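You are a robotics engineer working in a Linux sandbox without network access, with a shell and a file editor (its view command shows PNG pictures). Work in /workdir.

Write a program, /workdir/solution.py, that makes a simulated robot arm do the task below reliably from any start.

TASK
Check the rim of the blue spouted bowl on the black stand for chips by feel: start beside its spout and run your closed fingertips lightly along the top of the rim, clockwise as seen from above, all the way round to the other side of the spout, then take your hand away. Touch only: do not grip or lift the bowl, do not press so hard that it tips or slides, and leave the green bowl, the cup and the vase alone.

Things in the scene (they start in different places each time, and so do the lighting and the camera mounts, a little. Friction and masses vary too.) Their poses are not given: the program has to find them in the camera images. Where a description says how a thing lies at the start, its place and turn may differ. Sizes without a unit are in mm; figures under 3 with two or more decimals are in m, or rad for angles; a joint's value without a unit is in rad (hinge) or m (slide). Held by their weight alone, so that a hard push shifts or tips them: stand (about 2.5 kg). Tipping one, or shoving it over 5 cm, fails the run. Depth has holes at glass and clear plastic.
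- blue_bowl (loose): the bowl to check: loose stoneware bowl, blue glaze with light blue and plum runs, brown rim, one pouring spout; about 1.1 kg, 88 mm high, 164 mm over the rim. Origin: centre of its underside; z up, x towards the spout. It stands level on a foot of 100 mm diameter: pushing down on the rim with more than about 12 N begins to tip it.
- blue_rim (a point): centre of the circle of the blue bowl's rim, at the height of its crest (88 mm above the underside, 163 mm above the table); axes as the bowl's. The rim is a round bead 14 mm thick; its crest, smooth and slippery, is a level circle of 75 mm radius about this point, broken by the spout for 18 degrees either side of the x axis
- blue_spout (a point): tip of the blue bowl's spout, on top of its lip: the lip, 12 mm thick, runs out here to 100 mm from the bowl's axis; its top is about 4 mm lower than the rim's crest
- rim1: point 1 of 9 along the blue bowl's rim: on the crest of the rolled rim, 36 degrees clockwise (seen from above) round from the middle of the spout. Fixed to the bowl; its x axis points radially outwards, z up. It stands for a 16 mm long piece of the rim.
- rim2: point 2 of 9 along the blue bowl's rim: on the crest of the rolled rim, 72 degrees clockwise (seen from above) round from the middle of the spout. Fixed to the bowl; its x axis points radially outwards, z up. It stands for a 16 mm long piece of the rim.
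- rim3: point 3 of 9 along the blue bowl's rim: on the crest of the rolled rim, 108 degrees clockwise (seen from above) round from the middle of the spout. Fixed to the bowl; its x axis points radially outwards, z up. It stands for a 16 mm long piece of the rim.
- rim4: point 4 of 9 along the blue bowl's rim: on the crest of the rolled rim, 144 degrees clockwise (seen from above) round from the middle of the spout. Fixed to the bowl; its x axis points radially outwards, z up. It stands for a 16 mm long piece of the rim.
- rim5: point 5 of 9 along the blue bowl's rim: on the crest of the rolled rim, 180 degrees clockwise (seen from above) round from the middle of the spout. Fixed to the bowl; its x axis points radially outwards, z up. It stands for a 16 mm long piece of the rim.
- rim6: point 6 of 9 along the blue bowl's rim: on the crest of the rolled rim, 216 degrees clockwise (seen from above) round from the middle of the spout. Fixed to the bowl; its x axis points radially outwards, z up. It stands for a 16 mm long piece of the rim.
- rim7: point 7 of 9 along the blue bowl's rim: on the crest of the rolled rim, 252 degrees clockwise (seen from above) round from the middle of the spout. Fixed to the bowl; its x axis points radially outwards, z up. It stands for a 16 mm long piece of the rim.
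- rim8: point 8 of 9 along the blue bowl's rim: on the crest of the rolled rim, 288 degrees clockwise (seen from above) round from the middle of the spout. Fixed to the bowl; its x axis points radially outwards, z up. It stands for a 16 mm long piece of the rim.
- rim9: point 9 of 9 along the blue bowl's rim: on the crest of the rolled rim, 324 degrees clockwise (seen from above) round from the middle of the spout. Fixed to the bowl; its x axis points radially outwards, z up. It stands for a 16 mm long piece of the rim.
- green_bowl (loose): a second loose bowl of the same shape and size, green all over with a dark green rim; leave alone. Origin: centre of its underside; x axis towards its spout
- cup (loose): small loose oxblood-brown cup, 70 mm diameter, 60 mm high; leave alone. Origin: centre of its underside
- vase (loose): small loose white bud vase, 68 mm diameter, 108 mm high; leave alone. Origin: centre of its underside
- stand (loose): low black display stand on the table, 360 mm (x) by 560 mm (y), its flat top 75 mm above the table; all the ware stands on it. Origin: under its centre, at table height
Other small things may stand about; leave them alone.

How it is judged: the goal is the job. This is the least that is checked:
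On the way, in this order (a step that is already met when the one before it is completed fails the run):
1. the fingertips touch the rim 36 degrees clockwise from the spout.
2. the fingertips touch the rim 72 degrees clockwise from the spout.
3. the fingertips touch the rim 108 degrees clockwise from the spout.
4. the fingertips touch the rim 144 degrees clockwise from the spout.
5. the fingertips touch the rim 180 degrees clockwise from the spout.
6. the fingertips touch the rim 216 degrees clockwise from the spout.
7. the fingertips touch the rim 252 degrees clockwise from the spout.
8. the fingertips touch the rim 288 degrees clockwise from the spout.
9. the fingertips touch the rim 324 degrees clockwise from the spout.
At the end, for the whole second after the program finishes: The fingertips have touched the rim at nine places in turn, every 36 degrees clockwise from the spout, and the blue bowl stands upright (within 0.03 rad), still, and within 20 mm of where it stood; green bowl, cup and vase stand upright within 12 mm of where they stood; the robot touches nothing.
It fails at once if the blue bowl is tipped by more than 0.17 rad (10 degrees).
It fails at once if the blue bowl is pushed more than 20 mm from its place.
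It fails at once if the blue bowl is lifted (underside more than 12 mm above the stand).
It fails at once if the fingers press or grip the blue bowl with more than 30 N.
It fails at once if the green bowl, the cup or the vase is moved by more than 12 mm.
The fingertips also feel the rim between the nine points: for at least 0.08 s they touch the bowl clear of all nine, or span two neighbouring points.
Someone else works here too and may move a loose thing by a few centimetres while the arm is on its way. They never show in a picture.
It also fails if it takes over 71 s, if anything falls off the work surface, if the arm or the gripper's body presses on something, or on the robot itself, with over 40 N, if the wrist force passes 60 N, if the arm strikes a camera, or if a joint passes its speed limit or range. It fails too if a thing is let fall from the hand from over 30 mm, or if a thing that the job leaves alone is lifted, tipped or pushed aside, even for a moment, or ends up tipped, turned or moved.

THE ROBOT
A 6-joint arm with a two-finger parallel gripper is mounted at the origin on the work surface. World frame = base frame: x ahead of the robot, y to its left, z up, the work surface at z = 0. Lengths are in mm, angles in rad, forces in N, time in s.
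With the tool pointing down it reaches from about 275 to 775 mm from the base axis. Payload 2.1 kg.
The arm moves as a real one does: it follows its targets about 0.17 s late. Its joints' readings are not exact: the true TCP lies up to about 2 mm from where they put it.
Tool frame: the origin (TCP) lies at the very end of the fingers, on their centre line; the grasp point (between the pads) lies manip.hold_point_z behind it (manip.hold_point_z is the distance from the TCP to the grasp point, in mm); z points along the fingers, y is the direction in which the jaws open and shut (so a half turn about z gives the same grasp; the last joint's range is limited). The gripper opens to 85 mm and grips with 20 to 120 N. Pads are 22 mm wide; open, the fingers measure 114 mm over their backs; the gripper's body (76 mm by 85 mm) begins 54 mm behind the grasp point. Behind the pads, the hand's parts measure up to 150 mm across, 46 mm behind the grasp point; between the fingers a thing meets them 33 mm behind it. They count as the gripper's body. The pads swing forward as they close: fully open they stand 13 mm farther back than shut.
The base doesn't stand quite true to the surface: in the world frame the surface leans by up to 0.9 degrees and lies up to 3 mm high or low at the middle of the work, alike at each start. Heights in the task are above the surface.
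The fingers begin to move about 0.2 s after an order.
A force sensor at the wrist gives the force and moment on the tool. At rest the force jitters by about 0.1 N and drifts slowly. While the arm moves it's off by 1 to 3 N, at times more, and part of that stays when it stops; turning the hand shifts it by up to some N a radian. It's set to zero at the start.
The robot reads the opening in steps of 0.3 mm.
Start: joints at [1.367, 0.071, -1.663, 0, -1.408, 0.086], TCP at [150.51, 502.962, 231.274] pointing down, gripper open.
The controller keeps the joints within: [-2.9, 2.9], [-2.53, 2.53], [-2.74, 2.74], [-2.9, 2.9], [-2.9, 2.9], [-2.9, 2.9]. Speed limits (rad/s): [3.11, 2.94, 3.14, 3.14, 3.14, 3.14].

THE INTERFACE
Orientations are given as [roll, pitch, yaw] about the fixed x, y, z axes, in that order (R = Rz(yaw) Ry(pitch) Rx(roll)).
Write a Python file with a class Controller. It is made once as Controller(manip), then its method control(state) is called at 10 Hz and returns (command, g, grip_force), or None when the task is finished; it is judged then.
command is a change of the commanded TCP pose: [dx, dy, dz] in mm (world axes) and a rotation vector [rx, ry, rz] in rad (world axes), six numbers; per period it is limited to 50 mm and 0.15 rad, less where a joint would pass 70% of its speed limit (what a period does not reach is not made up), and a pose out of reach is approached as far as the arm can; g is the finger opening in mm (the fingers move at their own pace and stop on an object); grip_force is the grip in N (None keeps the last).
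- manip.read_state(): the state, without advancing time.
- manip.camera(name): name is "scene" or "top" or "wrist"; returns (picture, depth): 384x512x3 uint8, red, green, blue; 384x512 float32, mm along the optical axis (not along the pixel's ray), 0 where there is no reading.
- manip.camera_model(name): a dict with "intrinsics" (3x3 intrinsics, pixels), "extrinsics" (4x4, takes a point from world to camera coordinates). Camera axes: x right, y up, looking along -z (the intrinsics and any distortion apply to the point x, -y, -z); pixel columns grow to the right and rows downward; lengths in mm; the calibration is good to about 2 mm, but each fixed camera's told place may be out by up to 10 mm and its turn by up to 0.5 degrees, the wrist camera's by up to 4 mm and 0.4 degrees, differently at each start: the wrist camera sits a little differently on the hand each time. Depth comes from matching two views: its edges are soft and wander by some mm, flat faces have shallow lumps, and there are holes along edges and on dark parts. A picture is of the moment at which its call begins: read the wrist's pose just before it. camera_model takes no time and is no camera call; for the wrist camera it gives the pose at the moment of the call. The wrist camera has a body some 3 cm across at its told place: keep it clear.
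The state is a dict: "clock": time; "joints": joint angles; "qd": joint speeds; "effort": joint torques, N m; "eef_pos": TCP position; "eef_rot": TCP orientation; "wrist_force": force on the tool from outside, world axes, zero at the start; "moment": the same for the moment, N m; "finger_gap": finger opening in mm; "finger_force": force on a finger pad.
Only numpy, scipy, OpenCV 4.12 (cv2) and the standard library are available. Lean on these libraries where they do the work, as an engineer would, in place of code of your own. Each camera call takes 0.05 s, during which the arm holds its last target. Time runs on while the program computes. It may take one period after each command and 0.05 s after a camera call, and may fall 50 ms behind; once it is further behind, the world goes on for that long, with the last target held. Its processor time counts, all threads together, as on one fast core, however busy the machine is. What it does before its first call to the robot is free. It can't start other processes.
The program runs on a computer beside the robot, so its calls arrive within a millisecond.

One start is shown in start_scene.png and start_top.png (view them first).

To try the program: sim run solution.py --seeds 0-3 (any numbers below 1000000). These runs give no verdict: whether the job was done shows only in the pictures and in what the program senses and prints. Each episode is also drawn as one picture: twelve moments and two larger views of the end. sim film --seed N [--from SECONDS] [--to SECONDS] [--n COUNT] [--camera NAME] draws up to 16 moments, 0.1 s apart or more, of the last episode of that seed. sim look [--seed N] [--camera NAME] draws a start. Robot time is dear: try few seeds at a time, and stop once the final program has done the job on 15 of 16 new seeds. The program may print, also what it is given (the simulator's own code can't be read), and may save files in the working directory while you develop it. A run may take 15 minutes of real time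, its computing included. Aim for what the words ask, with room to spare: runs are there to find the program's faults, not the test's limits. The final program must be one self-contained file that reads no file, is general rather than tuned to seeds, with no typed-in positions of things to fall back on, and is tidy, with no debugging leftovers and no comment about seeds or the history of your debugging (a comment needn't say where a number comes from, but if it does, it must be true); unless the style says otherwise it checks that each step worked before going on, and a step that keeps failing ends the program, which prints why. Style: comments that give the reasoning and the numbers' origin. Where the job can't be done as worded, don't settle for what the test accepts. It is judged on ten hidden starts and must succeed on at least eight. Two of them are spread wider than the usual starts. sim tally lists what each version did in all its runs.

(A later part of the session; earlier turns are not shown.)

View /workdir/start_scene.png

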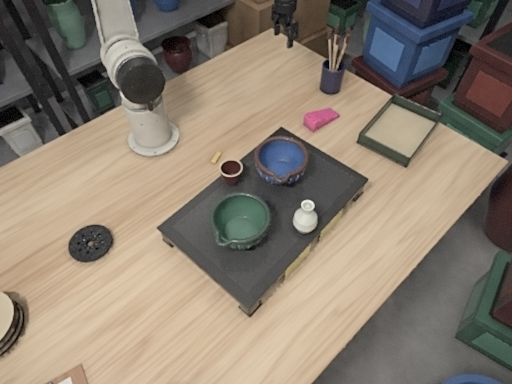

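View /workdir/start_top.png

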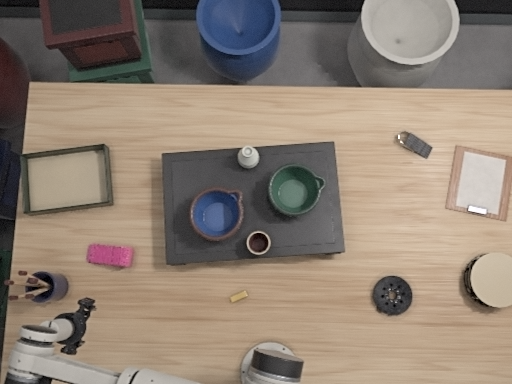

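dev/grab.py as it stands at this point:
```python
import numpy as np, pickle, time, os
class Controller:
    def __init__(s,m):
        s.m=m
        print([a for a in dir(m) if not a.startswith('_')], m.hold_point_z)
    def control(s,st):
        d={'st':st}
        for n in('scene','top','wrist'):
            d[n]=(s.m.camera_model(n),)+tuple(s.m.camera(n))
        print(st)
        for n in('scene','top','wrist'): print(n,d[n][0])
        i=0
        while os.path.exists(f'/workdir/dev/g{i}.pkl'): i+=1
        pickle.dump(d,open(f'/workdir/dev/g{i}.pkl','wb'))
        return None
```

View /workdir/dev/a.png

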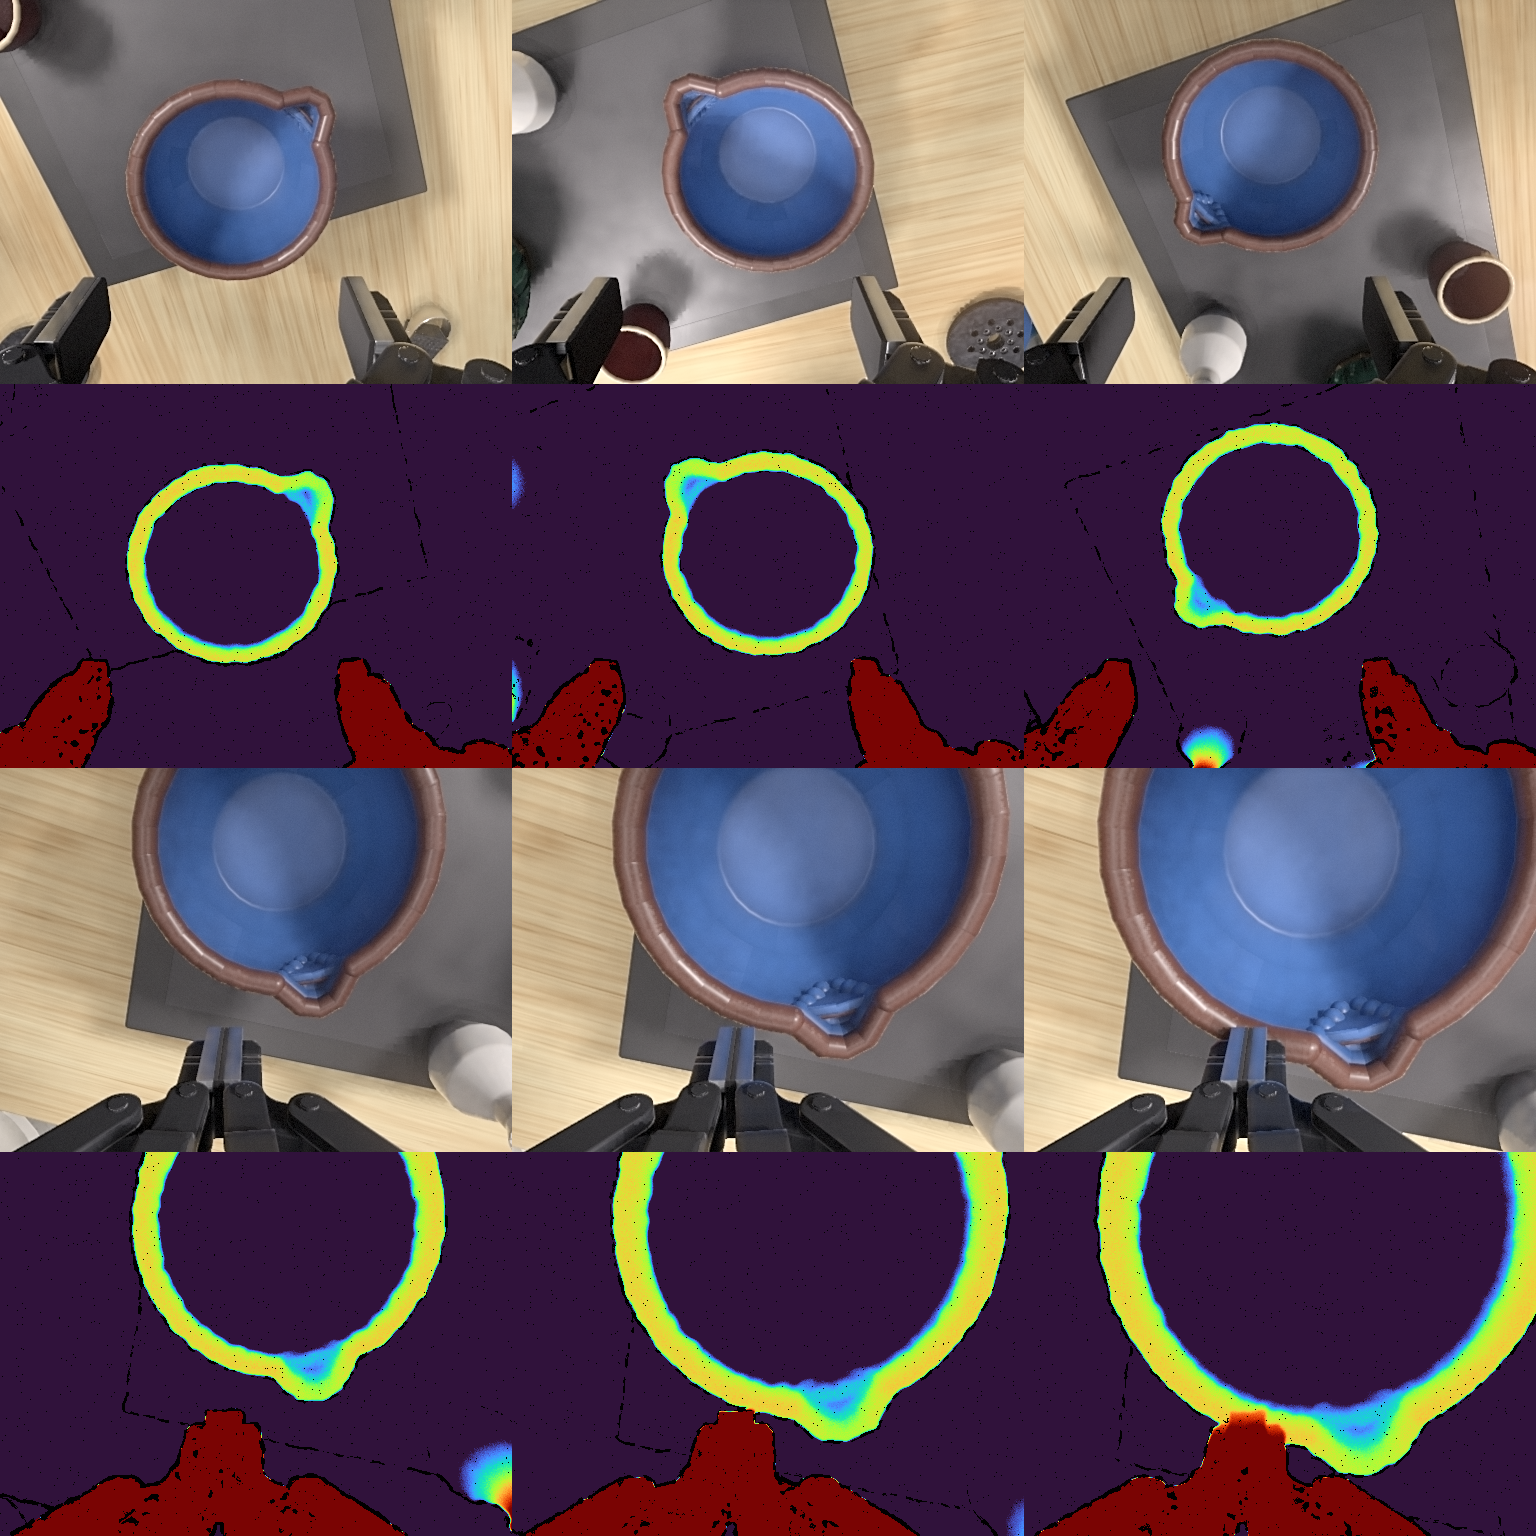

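```bash
cd /workdir; cat > solution.py <<'E'
"""Feel along the rim of the blue spouted bowl with closed fingertips.

1. A fixed camera finds the blue bowl roughly.
2. The wrist camera measures the rim from two opposite turns of the hand. Its
   mounting error turns with the hand, so the two views reveal that error.
3. The closed fingers come down beside the spout until they feel the rim. The
   bowl is looked at again on the way, since someone may have moved it.
4. They follow the crest clockwise to the spout's other side while a force loop
   keeps the touch light, and then the hand rises.

Lengths are in mm, angles in rad, forces in N, time in s.
"""
from collections import namedtuple

import cv2
import numpy as np
from scipy.optimize import least_squares

PERIOD = 0.1
TIME_LIMIT = 71.0

# The bowl, from the task's description.
RIM_RADIUS = 75.0
RIM_HEIGHT = 163.0
BEAD_RADIUS = 7.0
STAND_HEIGHT = 75.0
SPOUT_HALF_ANGLE = np.radians(18)

# The stroke begins and ends with the fingertips' middle 5 degrees (6.5 mm, half
# the closed pads' thickness) from the break, so they cover the crest up to it.
END_ANGLE = SPOUT_HALF_ANGLE + np.radians(5)
STROKE_LENGTH = RIM_RADIUS * (2 * np.pi - 2 * END_ANGLE)
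STROKE_SPEED = 14.0
STROKE_RAMP = 1.5

# Heights of the TCP.
SURVEY_Z = 310.0        # the whole bowl fits in the wrist picture from here
HOVER = 35.0            # above the crest; the vase stands 20 mm higher than it
SEARCH = 7.0            # either side of the crest; the camera may be 4 mm out

# Touch. The bowl begins to tip at 12 N. Pressing on the rim gave about 9 N per
# mm of command, so with the arm's 0.17 s lag the approach has to be slow.
TOUCH_FORCE = 3.5
FELT_FORCE = 0.6
ABORT_FORCE = 11.0
APPROACH_SPEED = 1.5
FORCE_GAIN = 0.025      # mm per N and period: a quarter of the error each time

GRIP_FORCE = 20.0
OPEN_GAP = 85.0
MAX_TWIST = 2.6         # hand's yaw from the arm's bearing; the joint stops at 2.9
ATTEMPTS = 4

# centre: xyz of the crest's circle; slope: dz/dx, dz/dy of its plane;
# spout: direction of the spout, or None where the picture does not show it.
Rim = namedtuple("Rim", "centre slope spout")


class Retry(Exception):
    """A step did not work, but can be tried again after a fresh look."""


class GiveUp(Exception):
    """The job cannot go on."""


def wrap(angle):
    return (angle + np.pi) % (2 * np.pi) - np.pi


def heading(angle):
    return np.array([np.cos(angle), np.sin(angle)])


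def bearing(point):
    return np.arctan2(point[1], point[0])


def turned(vector, angle):
    c, s = heading(angle)
    return np.array([[c, -s], [s, c]]) @ vector


def crest_point(rim, angle):
    offset = RIM_RADIUS * heading(angle)
    return rim.centre + np.append(offset, offset @ rim.slope)


# ------------------------------------------------------------------ perception

def world_points(depth, model):
    """The world position of every pixel; NaN where there is no reading."""
    k, to_world = model["intrinsics"], np.linalg.inv(model["extrinsics"])
    v, u = np.indices(depth.shape)
    d = np.where(depth > 0, depth, np.nan)
    local = np.dstack([(u - k[0, 2]) / k[0, 0] * d, (k[1, 2] - v) / k[1, 1] * d, -d])
    return local @ to_world[:3, :3].T + to_world[:3, 3]


def is_blue(picture):
    return cv2.inRange(cv2.cvtColor(picture, cv2.COLOR_RGB2HSV), (98, 60, 25), (135, 255, 255)) > 0


def find_ring(xy, guess, reach):
    """Centre of the rim-sized ring, within reach of guess, that xy covers best."""
    cell = 3.0
    ring_cells = int((RIM_RADIUS + BEAD_RADIUS) / cell) + 1
    half = int(reach / cell) + ring_cells
    edges = (np.arange(-half, half + 2) - 0.5) * cell
    filled = np.histogram2d(*(xy - guess).T, bins=(edges, edges))[0] > 0
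    distance = cell * np.hypot(*(np.indices((2 * ring_cells + 1,) * 2) - ring_cells))
    ring = np.abs(distance - RIM_RADIUS) < BEAD_RADIUS
    votes = cv2.matchTemplate(filled.astype(np.float32), ring.astype(np.float32), cv2.TM_CCORR)
    best = np.array(np.unravel_index(votes.argmax(), votes.shape))
    return guess + (best - (half - ring_cells)) * cell


def find_bowl(picture, points):
    """Rough xy of the blue bowl in a fixed camera's picture, or None.

    Other blue things stand about, so a blue patch counts only if it lies
    between the stand's top and the rim, with a ring at rim height round it.
    The 25 mm margins cover the camera's told place and turn.
    """
    z = points[..., 2]
    blue = is_blue(picture) & (z > STAND_HEIGHT - 25) & (z < RIM_HEIGHT + 25)
    high = points[(np.abs(z - RIM_HEIGHT) < 35)][:, :2]
    count, labels, stats, _ = cv2.connectedComponentsWithStats(blue.astype(np.uint8))
    best, most = None, 0
    for label in np.flatnonzero(stats[1:count, cv2.CC_STAT_AREA] > 100) + 1:
        patch = points[labels == label][:, :2]
        centre = find_ring(high, np.median(patch, axis=0), 60)
        offsets = high - centre
        on_ring = offsets[np.abs(np.hypot(*offsets.T) - RIM_RADIUS) < 12]
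        sectors = np.histogram(bearing(on_ring.T), 18, (-np.pi, np.pi))[0]
        inside = np.sum(np.hypot(*(patch - centre).T) < RIM_RADIUS)
        if np.mean(sectors > 0) > 0.7 and inside > most:
            best, most = centre, inside
    return best


def find_spout(radius, angle, height, brown):
    """Direction of the spout from points in the rim's polar frame, or None.

    Only the spout puts brown points at rim height well outside the bead, which
    ends at 82 mm; the green bowl and the vase have other colours.
    """
    lip = angle[brown & (radius > 88) & (radius < 108) & (np.abs(height + 5) < 7)]
    if len(lip) < 15:
        return None
    apart = np.abs(wrap(lip[:, None] - lip[None, ::len(lip) // 60 + 1]))
    spout = lip[::len(lip) // 60 + 1][np.sum(apart < SPOUT_HALF_ANGLE / 2, axis=0).argmax()]
    for _ in range(2):
        near = wrap(lip - spout)
        spout += np.mean(near[np.abs(near) < SPOUT_HALF_ANGLE])
    # The crest must be broken there.
    across = (np.abs(wrap(angle - spout)) < np.radians(5)) & (np.abs(radius - RIM_RADIUS) < 4)
    if across.any() and np.median(height[across]) > -4:
        return None
    return wrap(spout)


def measure_rim(picture, points, guess):
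    """The blue bowl's Rim near xy guess in a wrist picture, or None."""
    points, picture = points[::2, ::2], np.ascontiguousarray(picture[::2, ::2])
    red, green, blue = np.moveaxis(picture.astype(float), 2, 0)
    level = np.abs(points[..., 2] - RIM_HEIGHT + 4) < 16
    cloud = points[level]
    brown = ((red > 1.08 * green) & (red > 1.08 * blue))[level]
    if brown.sum() < 200:
        return None
    xy = find_ring(cloud[brown, :2], guess, 75)

    def polar(p, fit):
        offset = p[:, :2] - fit[:2]
        return np.hypot(*offset.T), bearing(offset.T), p[:, 2] - fit[2] - offset @ fit[3:]

    def off_bead(fit, p):
        radius, _, height = polar(p, fit)
        return np.hypot(radius - RIM_RADIUS, height + BEAD_RADIUS) - BEAD_RADIUS

    near = brown & (np.abs(np.hypot(*(cloud[:, :2] - xy).T) - RIM_RADIUS) < BEAD_RADIUS)
    if near.sum() < 200:
        return None
    fit, spout = np.array([*xy, np.percentile(cloud[near, 2], 85), 0, 0]), None
    for _ in range(2):
        # Fit a torus to the top of the bead only: depth is soft on its flanks.
        radius, angle, height = polar(cloud, fit)
        use = (np.abs(radius - RIM_RADIUS) < 5) & (np.abs(height + 1) < 4)
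        if spout is not None:
            use &= np.abs(wrap(angle - spout)) > END_ANGLE
        if use.sum() < 150:
            return None
        fit = least_squares(off_bead, fit, args=(cloud[use][::use.sum() // 600 + 1],),
                            loss="soft_l1", x_scale="jac", max_nfev=15).x
        spout = find_spout(*polar(cloud, fit), brown)

    seen = np.mean(np.histogram(angle[use], 24, (-np.pi, np.pi))[0] > 2)
    inside = np.hypot(*np.moveaxis(points[..., :2] - fit[:2], 2, 0)) < RIM_RADIUS - 15
    inside &= points[..., 2] < RIM_HEIGHT
    if seen < 0.35 or inside.sum() < 100 or is_blue(picture)[inside].mean() < 0.3:
        return None
    return Rim(fit[:3], fit[3:], spout)


# --------------------------------------------------------------------- control

class Controller:
    """The job is a generator that yields one command per period."""

    def __init__(self, manip):
        self.manip = manip
        self.state = manip.read_state()
        self.target = np.array(self.state["eef_pos"], float)
        self.yaw = self.state["eef_rot"][2]
        self.gap = OPEN_GAP
        # The wrist camera's errors in the rim's xy and slope, for a yaw of zero.
        self.place_error = np.zeros(2)
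        self.slope_error = np.zeros(2)
        self.force_zero = np.zeros(3)
        self.steps = self.job()

    def control(self, state):
        self.state = state
        command = next(self.steps, None)
        return None if command is None else (command, self.gap, GRIP_FORCE)

    # ---- motion

    def step_to(self, target, yaw=None):
        yaw = self.yaw if yaw is None else yaw
        command = np.array([*(target - self.target), 0, 0, yaw - self.yaw])
        self.target, self.yaw = np.array(target, float), yaw
        return command

    def wait(self, seconds):
        for _ in range(round(seconds / PERIOD)):
            yield np.zeros(6)

    def move(self, goal, yaw=None, speed=350.0):
        """Move smoothly, swinging round the base so as to stay within reach."""
        yaw = self.yaw if yaw is None else yaw
        start = np.array([np.hypot(*self.target[:2]), bearing(self.target), self.target[2], self.yaw])
        change = np.array([np.hypot(*goal[:2]), bearing(goal), goal[2], yaw]) - start
        # The yaw rate peaks at 1.4 rad/s, below the limit of 0.15 rad a period.
        seconds = np.pi / 2 * max(np.linalg.norm(goal - self.target) / speed, abs(change[3]) / 1.4, 0.3)
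        count = int(np.ceil(seconds / PERIOD))
        for i in range(1, count + 1):
            radius, angle, z, turn = start + change * (1 - np.cos(np.pi * i / count)) / 2
            yield self.step_to(np.append(radius * heading(angle), z), turn)

    def go(self, goal, yaw=None, speed=350.0):
        """Move, settle and check the arrival; what the arm left out is ordered again."""
        yaw = self.yaw if yaw is None else yaw
        for _ in range(3):
            yield from self.move(goal, yaw, speed)
            yield from self.wait(0.4)
            yaw_error = wrap(self.state["eef_rot"][2] - yaw)
            if np.linalg.norm(self.state["eef_pos"] - goal) < 2.5 and abs(yaw_error) < 0.03:
                return
            yield from self.wait(0.3)
            self.target = np.array(self.state["eef_pos"], float)
            self.yaw = yaw + wrap(self.state["eef_rot"][2] - yaw)
        raise GiveUp(f"the arm cannot reach {np.round(goal)}")

    def rise(self, z):
        yield from self.move(np.append(self.target[:2], z), speed=200.0)

    # ---- looking

    def picture(self, camera):
        model = self.manip.camera_model(camera)
        picture, depth = self.manip.camera(camera)
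        return picture, world_points(depth, model)

    def locate_bowl(self):
        for camera in ("top", "scene", "top", "scene"):
            xy = find_bowl(*self.picture(camera))
            if xy is not None:
                return xy
        raise Retry("the fixed cameras do not show the blue bowl")

    def look(self, guess):
        """The rim as the wrist camera sees it now, less the camera's known errors."""
        for _ in range(2):
            rim = measure_rim(*self.picture("wrist"), guess[:2])
            if rim is not None:
                return Rim(rim.centre - np.append(turned(self.place_error, self.yaw), 0),
                           rim.slope - turned(self.slope_error, self.yaw), rim.spout)
        raise Retry("the wrist camera does not show the rim where it should be")

    def survey(self, xy, yaw):
        """Look at the whole bowl from above."""
        yield from self.go(np.append(xy, SURVEY_Z), yaw)
        rim = self.look(xy)
        if rim.spout is None:
            raise Retry("the spout is not to be seen")
        return rim

    def calibrate(self, xy):
        """Measure the rim from two opposite yaws; half the difference is the camera's error."""
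        side = np.copysign(np.pi / 2, self.yaw - bearing(self.target))
        yaw = bearing(xy) + side
        first = yield from self.survey(xy, yaw)
        for _ in range(ATTEMPTS):
            side = -side
            yaw += 2 * side
            second = yield from self.survey(first.centre[:2], yaw)
            error = (second.centre - first.centre)[:2] / 2
            # 4 mm and 0.4 degrees at 300 mm make about 6 mm; more is the bowl moving.
            if np.linalg.norm(error) < 7 and abs(wrap(second.spout - first.spout)) < 0.07:
                self.place_error = turned(error, -yaw)
                self.slope_error = turned((second.slope - first.slope) / 2, -yaw)
                return Rim((first.centre + second.centre) / 2, (first.slope + second.slope) / 2,
                           second.spout + wrap(first.spout - second.spout) / 2)
            first = second
        raise GiveUp("the views of the rim keep disagreeing")

    def confirm(self, rim):
        """Check that the bowl still stands where it was measured."""
        now = self.look(rim.centre)
        shift = np.linalg.norm((now.centre - rim.centre)[:2])
        if shift > 4:
            raise Retry(f"the bowl has moved by {shift:.0f} mm")
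        return now

    # ---- touching

    def pressure(self):
        """Force on the fingertips.

        The pad sensor is free of the wrist sensor's noise and drift, and reads
        half of the load on the two closed pads.
        """
        return 2 * self.state["finger_force"]

    def check_force(self):
        wrist = np.linalg.norm(self.state["wrist_force"] - self.force_zero)
        if max(wrist, self.pressure()) > ABORT_FORCE:
            raise Retry("the fingers press too hard")

    def touch_down(self, rim):
        """Bring the closed fingertips on to the crest, just clockwise of the spout."""
        angle = rim.spout - END_ANGLE
        start = crest_point(rim, angle)
        # The camera sits on the tool's x side: turn that side over the bowl.
        twist = np.clip(wrap(angle + np.pi - bearing(start)), -MAX_TWIST, MAX_TWIST)
        self.gap = 0.0
        yield from self.go(start + [0, 0, HOVER], bearing(start) + twist)
        if self.state["finger_gap"] > 2:
            yield from self.wait(1.0)
            if self.state["finger_gap"] > 2:
                raise Retry("the fingers do not close")
        now = self.confirm(rim)
        if now.spout is not None and abs(wrap(now.spout - rim.spout)) > 0.1:
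            raise Retry("the bowl has been turned")
        yield from self.go(start + [0, 0, SEARCH], speed=50.0)
        self.confirm(rim)
        self.force_zero = np.array(self.state["wrist_force"])
        while self.pressure() < FELT_FORCE:
            self.check_force()
            if self.target[2] < start[2] - SEARCH:
                raise Retry("no rim under the fingertips")
            yield self.step_to(self.target - [0, 0, APPROACH_SPEED * PERIOD])
        self.confirm(rim)
        yield from self.wait(0.3)

    def stroke(self, rim):
        """Slide clockwise along the crest, keeping the hand's yaw and a light touch."""
        first = rim.spout - END_ANGLE
        touch_height = self.target[2] - crest_point(rim, first)[2]
        lift, done, speed, untouched = 0.0, 0.0, 0.0, 0.0
        acceleration = STROKE_SPEED / STROKE_RAMP
        while done < STROKE_LENGTH:
            self.check_force()
            force = self.pressure()
            untouched = 0.0 if force > FELT_FORCE / 2 else untouched + speed * PERIOD
            lift += FORCE_GAIN * (force - TOUCH_FORCE)
            if untouched > 20 or abs(lift) > 4:
                raise Retry("the fingertips have lost the rim")
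            speed = min(STROKE_SPEED, speed + acceleration * PERIOD,
                        np.sqrt(2 * acceleration * (STROKE_LENGTH - done)))
            done = min(STROKE_LENGTH, done + speed * PERIOD)
            yield self.step_to(crest_point(rim, first - done / RIM_RADIUS) + [0, 0, touch_height + lift])
        yield from self.wait(0.2)

    # ---- the job

    def check_rim(self):
        rim, calibrated = None, False
        for _ in range(ATTEMPTS):
            try:
                if self.target[2] < SURVEY_Z - 1:
                    xy = self.locate_bowl() if rim is None else rim.centre[:2]
                    yield from self.rise(SURVEY_Z)
                else:
                    xy = self.locate_bowl()
                if calibrated:
                    rim = yield from self.survey(xy, self.yaw)
                else:
                    rim = yield from self.calibrate(xy)
                    calibrated = True
                yield from self.touch_down(rim)
                if self.state["clock"] + STROKE_LENGTH / STROKE_SPEED + STROKE_RAMP + 3 > TIME_LIMIT:
                    raise GiveUp("there is no time left for the stroke")
                yield from self.stroke(rim)
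                return rim
            except Retry as reason:
                print(f"{self.state['clock']:.1f} s: {reason}")
        raise GiveUp(f"{ATTEMPTS} attempts did not work")

    def job(self):
        try:
            rim = yield from self.check_rim()
            print("Felt along the rim from one side of the spout to the other.")
        except GiveUp as reason:
            print(f"Giving up: {reason}")
        yield from self.rise(max(self.target[2], RIM_HEIGHT + 100))
        yield from self.wait(0.4)
E
cat > dev/t.py <<'E'
import pickle,sys,time,numpy as np
sys.path.insert(0,'.')
from solution import *
np.set_printoptions(precision=3,suppress=True,linewidth=200)
for i in range(6):
    d=pickle.load(open(f'dev/g{i}.pkl','rb'))
    t=time.time()
    print(i,[find_bowl(d[n][1],world_points(d[n][2],d[n][0])) for n in('top','scene')],time.time()-t)
log,V=pickle.load(open('dev/e0.pkl','rb'))
for n,st,m,im,D in V:
    if n=='wrist':
        t=time.time();r=measure_rim(im,world_points(D,m),np.array([560,-120.]));print(st['eef_pos'],st['eef_rot'][2],r,time.time()-t)
q=np.array([l['joints'] for l in log]);p=np.array([l['eef_pos'] for l in log])
r=np.hypot(p[:,0],p[:,1]);print(q[::40],p[::40])
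for sg in(1,-1):
  a=q[:,1];b=q[:,1]+sg*q[:,2]
  A=np.c_[np.sin(a),np.cos(a),np.sin(b),np.cos(b),np.ones(len(a))]
  for y in(r,p[:,2]):
    x,res=np.linalg.lstsq(A,y,rcond=None)[:2];print(sg,x,res)
E
python3 dev/t.py
```

```text
0 [array([496.304, -49.795]), array([493.91 , -45.879])] 0.052103519439697266
1 [array([ 568.533, -203.22 ]), array([ 554.691, -198.984])] 0.034097909927368164
2 [array([ 535.817, -129.365]), array([ 528.03 , -134.646])] 0.05065631866455078
3 [array([ 568.766, -132.539]), array([ 579.44 , -150.972])] 0.03187251091003418
4 [array([424.916, 356.553]), array([424.727, 344.99 ])] 0.03415393829345703
5 [array([519.465, -64.387]), array([518.525, -66.535])] 0.035736083984375
[ 584.279 -140.637  310.35 ] 1.3345138292993046 Rim(centre=array([ 572.089, -153.345,  159.021]), slope=array([-0.   ,  0.006]), spout=np.float64(0.551961679932786)) 0.027780532836914062
[ 584.292 -140.813  310.22 ] -0.23642879025425612 Rim(centre=array([ 575.042, -148.97 ,  158.958]), slope=array([0.002, 0.009]), spout=np.float64(0.5315686367024837)) 0.020843029022216797
[ 584.31  -140.859  310.204] -1.807330427437062 Rim(centre=array([ 579.467, -151.707,  158.987]), slope=array([0.006, 0.007]), spout=np.float64(0.5239559215498875)) 0.022264480590820312
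[ 651.54  -158.878  230.443] -2.8364104962471455 Rim(centre=array([ 577.66 , -155.085,  159.353]), slope=array([0.004, 0.005]), spout=np.float64(0.5335924154821061)) 0.021632671356201172
[ 651.676 -158.902  185.307] -2.8365427694902747 Rim(centre=array([ 577.308, -155.046,  159.601]), slope=array([0.007, 0.005]), spout=np.float64(0.5367748198276181)) 0.021848678588867188
[ 651.666 -158.874  159.928] -2.836470087536118 Rim(centre=array([ 577.63 , -155.076,  159.748]), slope=array([0.004, 0.003]), spout=np.float64(0.5375181686819426)) 0.02366328239440918
[[ 1.366  0.071 -1.663  0.    -1.408  0.087]
 [ 0.093 -0.055 -1.627  0.    -1.57  -1.228]
 [-0.161  0.275 -1.278 -0.    -1.589  0.071]
 [-0.171  0.475 -1.171 -0.    -1.497  2.558]
 [-0.171  0.524 -1.24  -0.    -1.378  2.665]
 [-0.171  0.527 -1.247  0.    -1.367  2.665]
 [-0.171  0.53  -1.253 -0.    -1.358  2.665]
 [-0.186  0.527 -1.238 -0.    -1.376  2.651]
 [-0.267  0.471 -1.313 -0.    -1.357  2.569]
 [-0.307  0.325 -1.499 -0.    -1.318  2.53 ]
 [-0.27   0.168 -1.683  0.    -1.29   2.566]
 [-0.167  0.101 -1.757 -0.    -1.284  2.67 ]
 [-0.074  0.177 -1.674 -0.    -1.291  2.763]
 [-0.058  0.336 -1.486 -0.    -1.32   2.778]] [[ 150.483  502.929  231.068]
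 [ 488.302    0.061  312.983]
 [ 584.292 -140.805  310.221]
 [ 644.298 -157.009  237.687]
 [ 651.6   -158.887  170.798]
 [ 651.596 -158.842  164.787]
 [ 651.67  -158.879  159.942]
 [ 650.061 -168.43   169.516]
 [ 615.942 -215.828  169.458]
 [ 558.178 -224.395  169.465]
 [ 511.784 -188.884  169.458]
 [ 504.883 -130.923  169.459]
 [ 541.724  -85.589  169.457]
 [ 599.892  -80.408  169.462]]
1 [220.999 -10.295  16.403  63.571 531.536] [520.045]
1 [-925.666  701.842  190.793  470.465 -204.351] [2819.829]
-1 [344.487  -4.281 480.484   3.02   31.142] [10.505]
-1 [  0.012 346.429  -0.132 505.331 -32.108] [0.004]
```

```bash
cd /workdir; cat > dev/tail.py <<'E'

import pickle as _p
_C=Controller
class Controller(_C):
    def __init__(s,m):
        s.log=[];s.tag='';s.rims=[];super().__init__(m)
    def stroke(s,rim):
        s.tag='stroke';s.rim=rim;print('rim',np.round(rim.centre,1),np.round(rim.slope,4),round(rim.spout,3),'err',np.round(s.place_error,1),np.round(s.slope_error,4),'touch z',round(s.state['eef_pos'][2]-crest_point(rim,rim.spout-END_ANGLE)[2],2),'t',round(s.state['clock'],1))
        try: yield from super().stroke(rim)
        finally: s.tag=''
    def confirm(s,rim):
        r=super().confirm(rim);print(' confirm',np.round(r.centre-rim.centre,1),r.spout and round(wrap(r.spout-rim.spout),3));return r
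    def control(s,st):
        s.log.append(dict(st,cmd=s.target.copy(),tag=s.tag))
        r=super().control(st)
        if r is None and hasattr(s,'rim'):
            L=[l for l in s.log if l['tag']];f=np.array([2*l['finger_force'] for l in L]);w=np.array([l['wrist_force']-s.force_zero for l in L])
            print('pad N pct',np.round(np.percentile(f,[0,5,50,95,100]),1),'lost',(f<.05).sum(),'of',len(f),'wrist z',np.round(np.percentile(w[:,2],[0,5,50,95,100]),1),'lat',np.round(np.percentile(np.hypot(w[:,0],w[:,1]),[50,100]),1))
            _p.dump((s.log,tuple(s.rim),s.force_zero),open(f'/workdir/dev/L_{s.rim.centre[0]:.0f}_{s.rim.centre[1]:.0f}.pkl','wb'))
        return r
E
cat > dev/plot.py <<'E'
import pickle,sys,numpy as np,cv2
out=[]
for fn in sys.argv[1:]:
    log,rim,f0=pickle.load(open(fn,'rb'))
    i0=[i for i,l in enumerate(log) if l['tag']];L=log[i0[0]-15:i0[-1]+5]
    im=np.full((330,1400,3),255,'u1')
    def pl(y,c,sc,o):
        cv2.polylines(im,[np.c_[np.arange(len(y))*4,o-np.array(y)*sc].astype('i4')],0,c,1,cv2.LINE_AA)
    for v in(0,4,8,12): cv2.line(im,(0,170-v*13),(1400,170-v*13),(200,200,200))
    for v in(-1,0,1): cv2.line(im,(0,250-v*40),(1400,250-v*40),(200,200,200))
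    w=np.array([l['wrist_force']-f0 for l in L])
    pl([2*l['finger_force'] for l in L],(0,0,255),13,170);pl(w[:,2],(255,0,0),13,170);pl(np.hypot(w[:,0],w[:,1]),(0,160,0),13,170)
    z=lambda p:p[2]-rim[0][2]-(p[:2]-rim[0][:2])@rim[1]
    z0=z(L[15]['eef_pos'])
    pl([z(l['eef_pos'])-z0 for l in L],(0,0,0),40,250);pl([z(l['cmd'])-z0 for l in L],(255,0,255),40,250)
    for j,c in((1,(0,140,255)),(2,(200,200,0))): pl([np.sign(l['qd'][j]) for l in L],c,4,305+j*8)
    cv2.putText(im,fn,(5,12),0,.45,(0,0,0));out.append(im)
cv2.imwrite('dev/a.png',np.vstack(out))
E
cat solution.py dev/tail.py > dev/run.py; sim run dev/run.py --seeds 1,4; python3 dev/plot.py dev/L_*
```

View /workdir/dev/a.png

```text
seed 1: ran (53.6 s)
  peaks (forces smoothed over 0.04 s; joint_speed as a share of its limit): {'wrist_N': 8.88, 'joint_speed': 0.43}
  printed:
     confirm [-0.6  0.6  0.5] -0.015
     confirm [-0.7  0.3  0.6] -0.014
     confirm [-0.7  0.3  0.7] -0.011
    rim [ 575.9 -152.8  159. ] [0.003  0.0055] 0.557 err [-1.4  3.3] [-0.0015  0.0026] touch z 0.73 t 20.1
    Felt along the rim from one side of the spout to the other.
    pad N pct [0.  1.5 3.5 5.2 7.9] lost 2 of 309 wrist z [-0.2  1.6  3.6  5.6  8.3] lat [1.9 4.4]
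seed 4: ran (51.7 s)
  peaks (forces smoothed over 0.04 s; joint_speed as a share of its limit): {'wrist_N': 9.22, 'joint_speed': 0.43}
  printed:
     confirm [-1.  -0.6 -0. ] -0.004
     confirm [-1.1 -0.6  0.1] -0.002
     confirm [-1.  -0.3  0. ] -0.004
    rim [525.1 -67.  156.6] [0.0021 0.0056] 0.766 err [0.8 0.4] [-0.0008  0.0027] touch z 3.33 t 18.2
    Felt along the rim from one side of the spout to the other.
    pad N pct [0.2 2.5 3.5 4.8 8.4] lost 0 of 309 wrist z [-0.2  2.2  3.2  4.7  8.2] lat [1.9 4.2]
seed 1 drawn, picture: /workdir/pics/film_9_1.png
seed 4 drawn, picture: /workdir/pics/film_9_4.png
2 run
```

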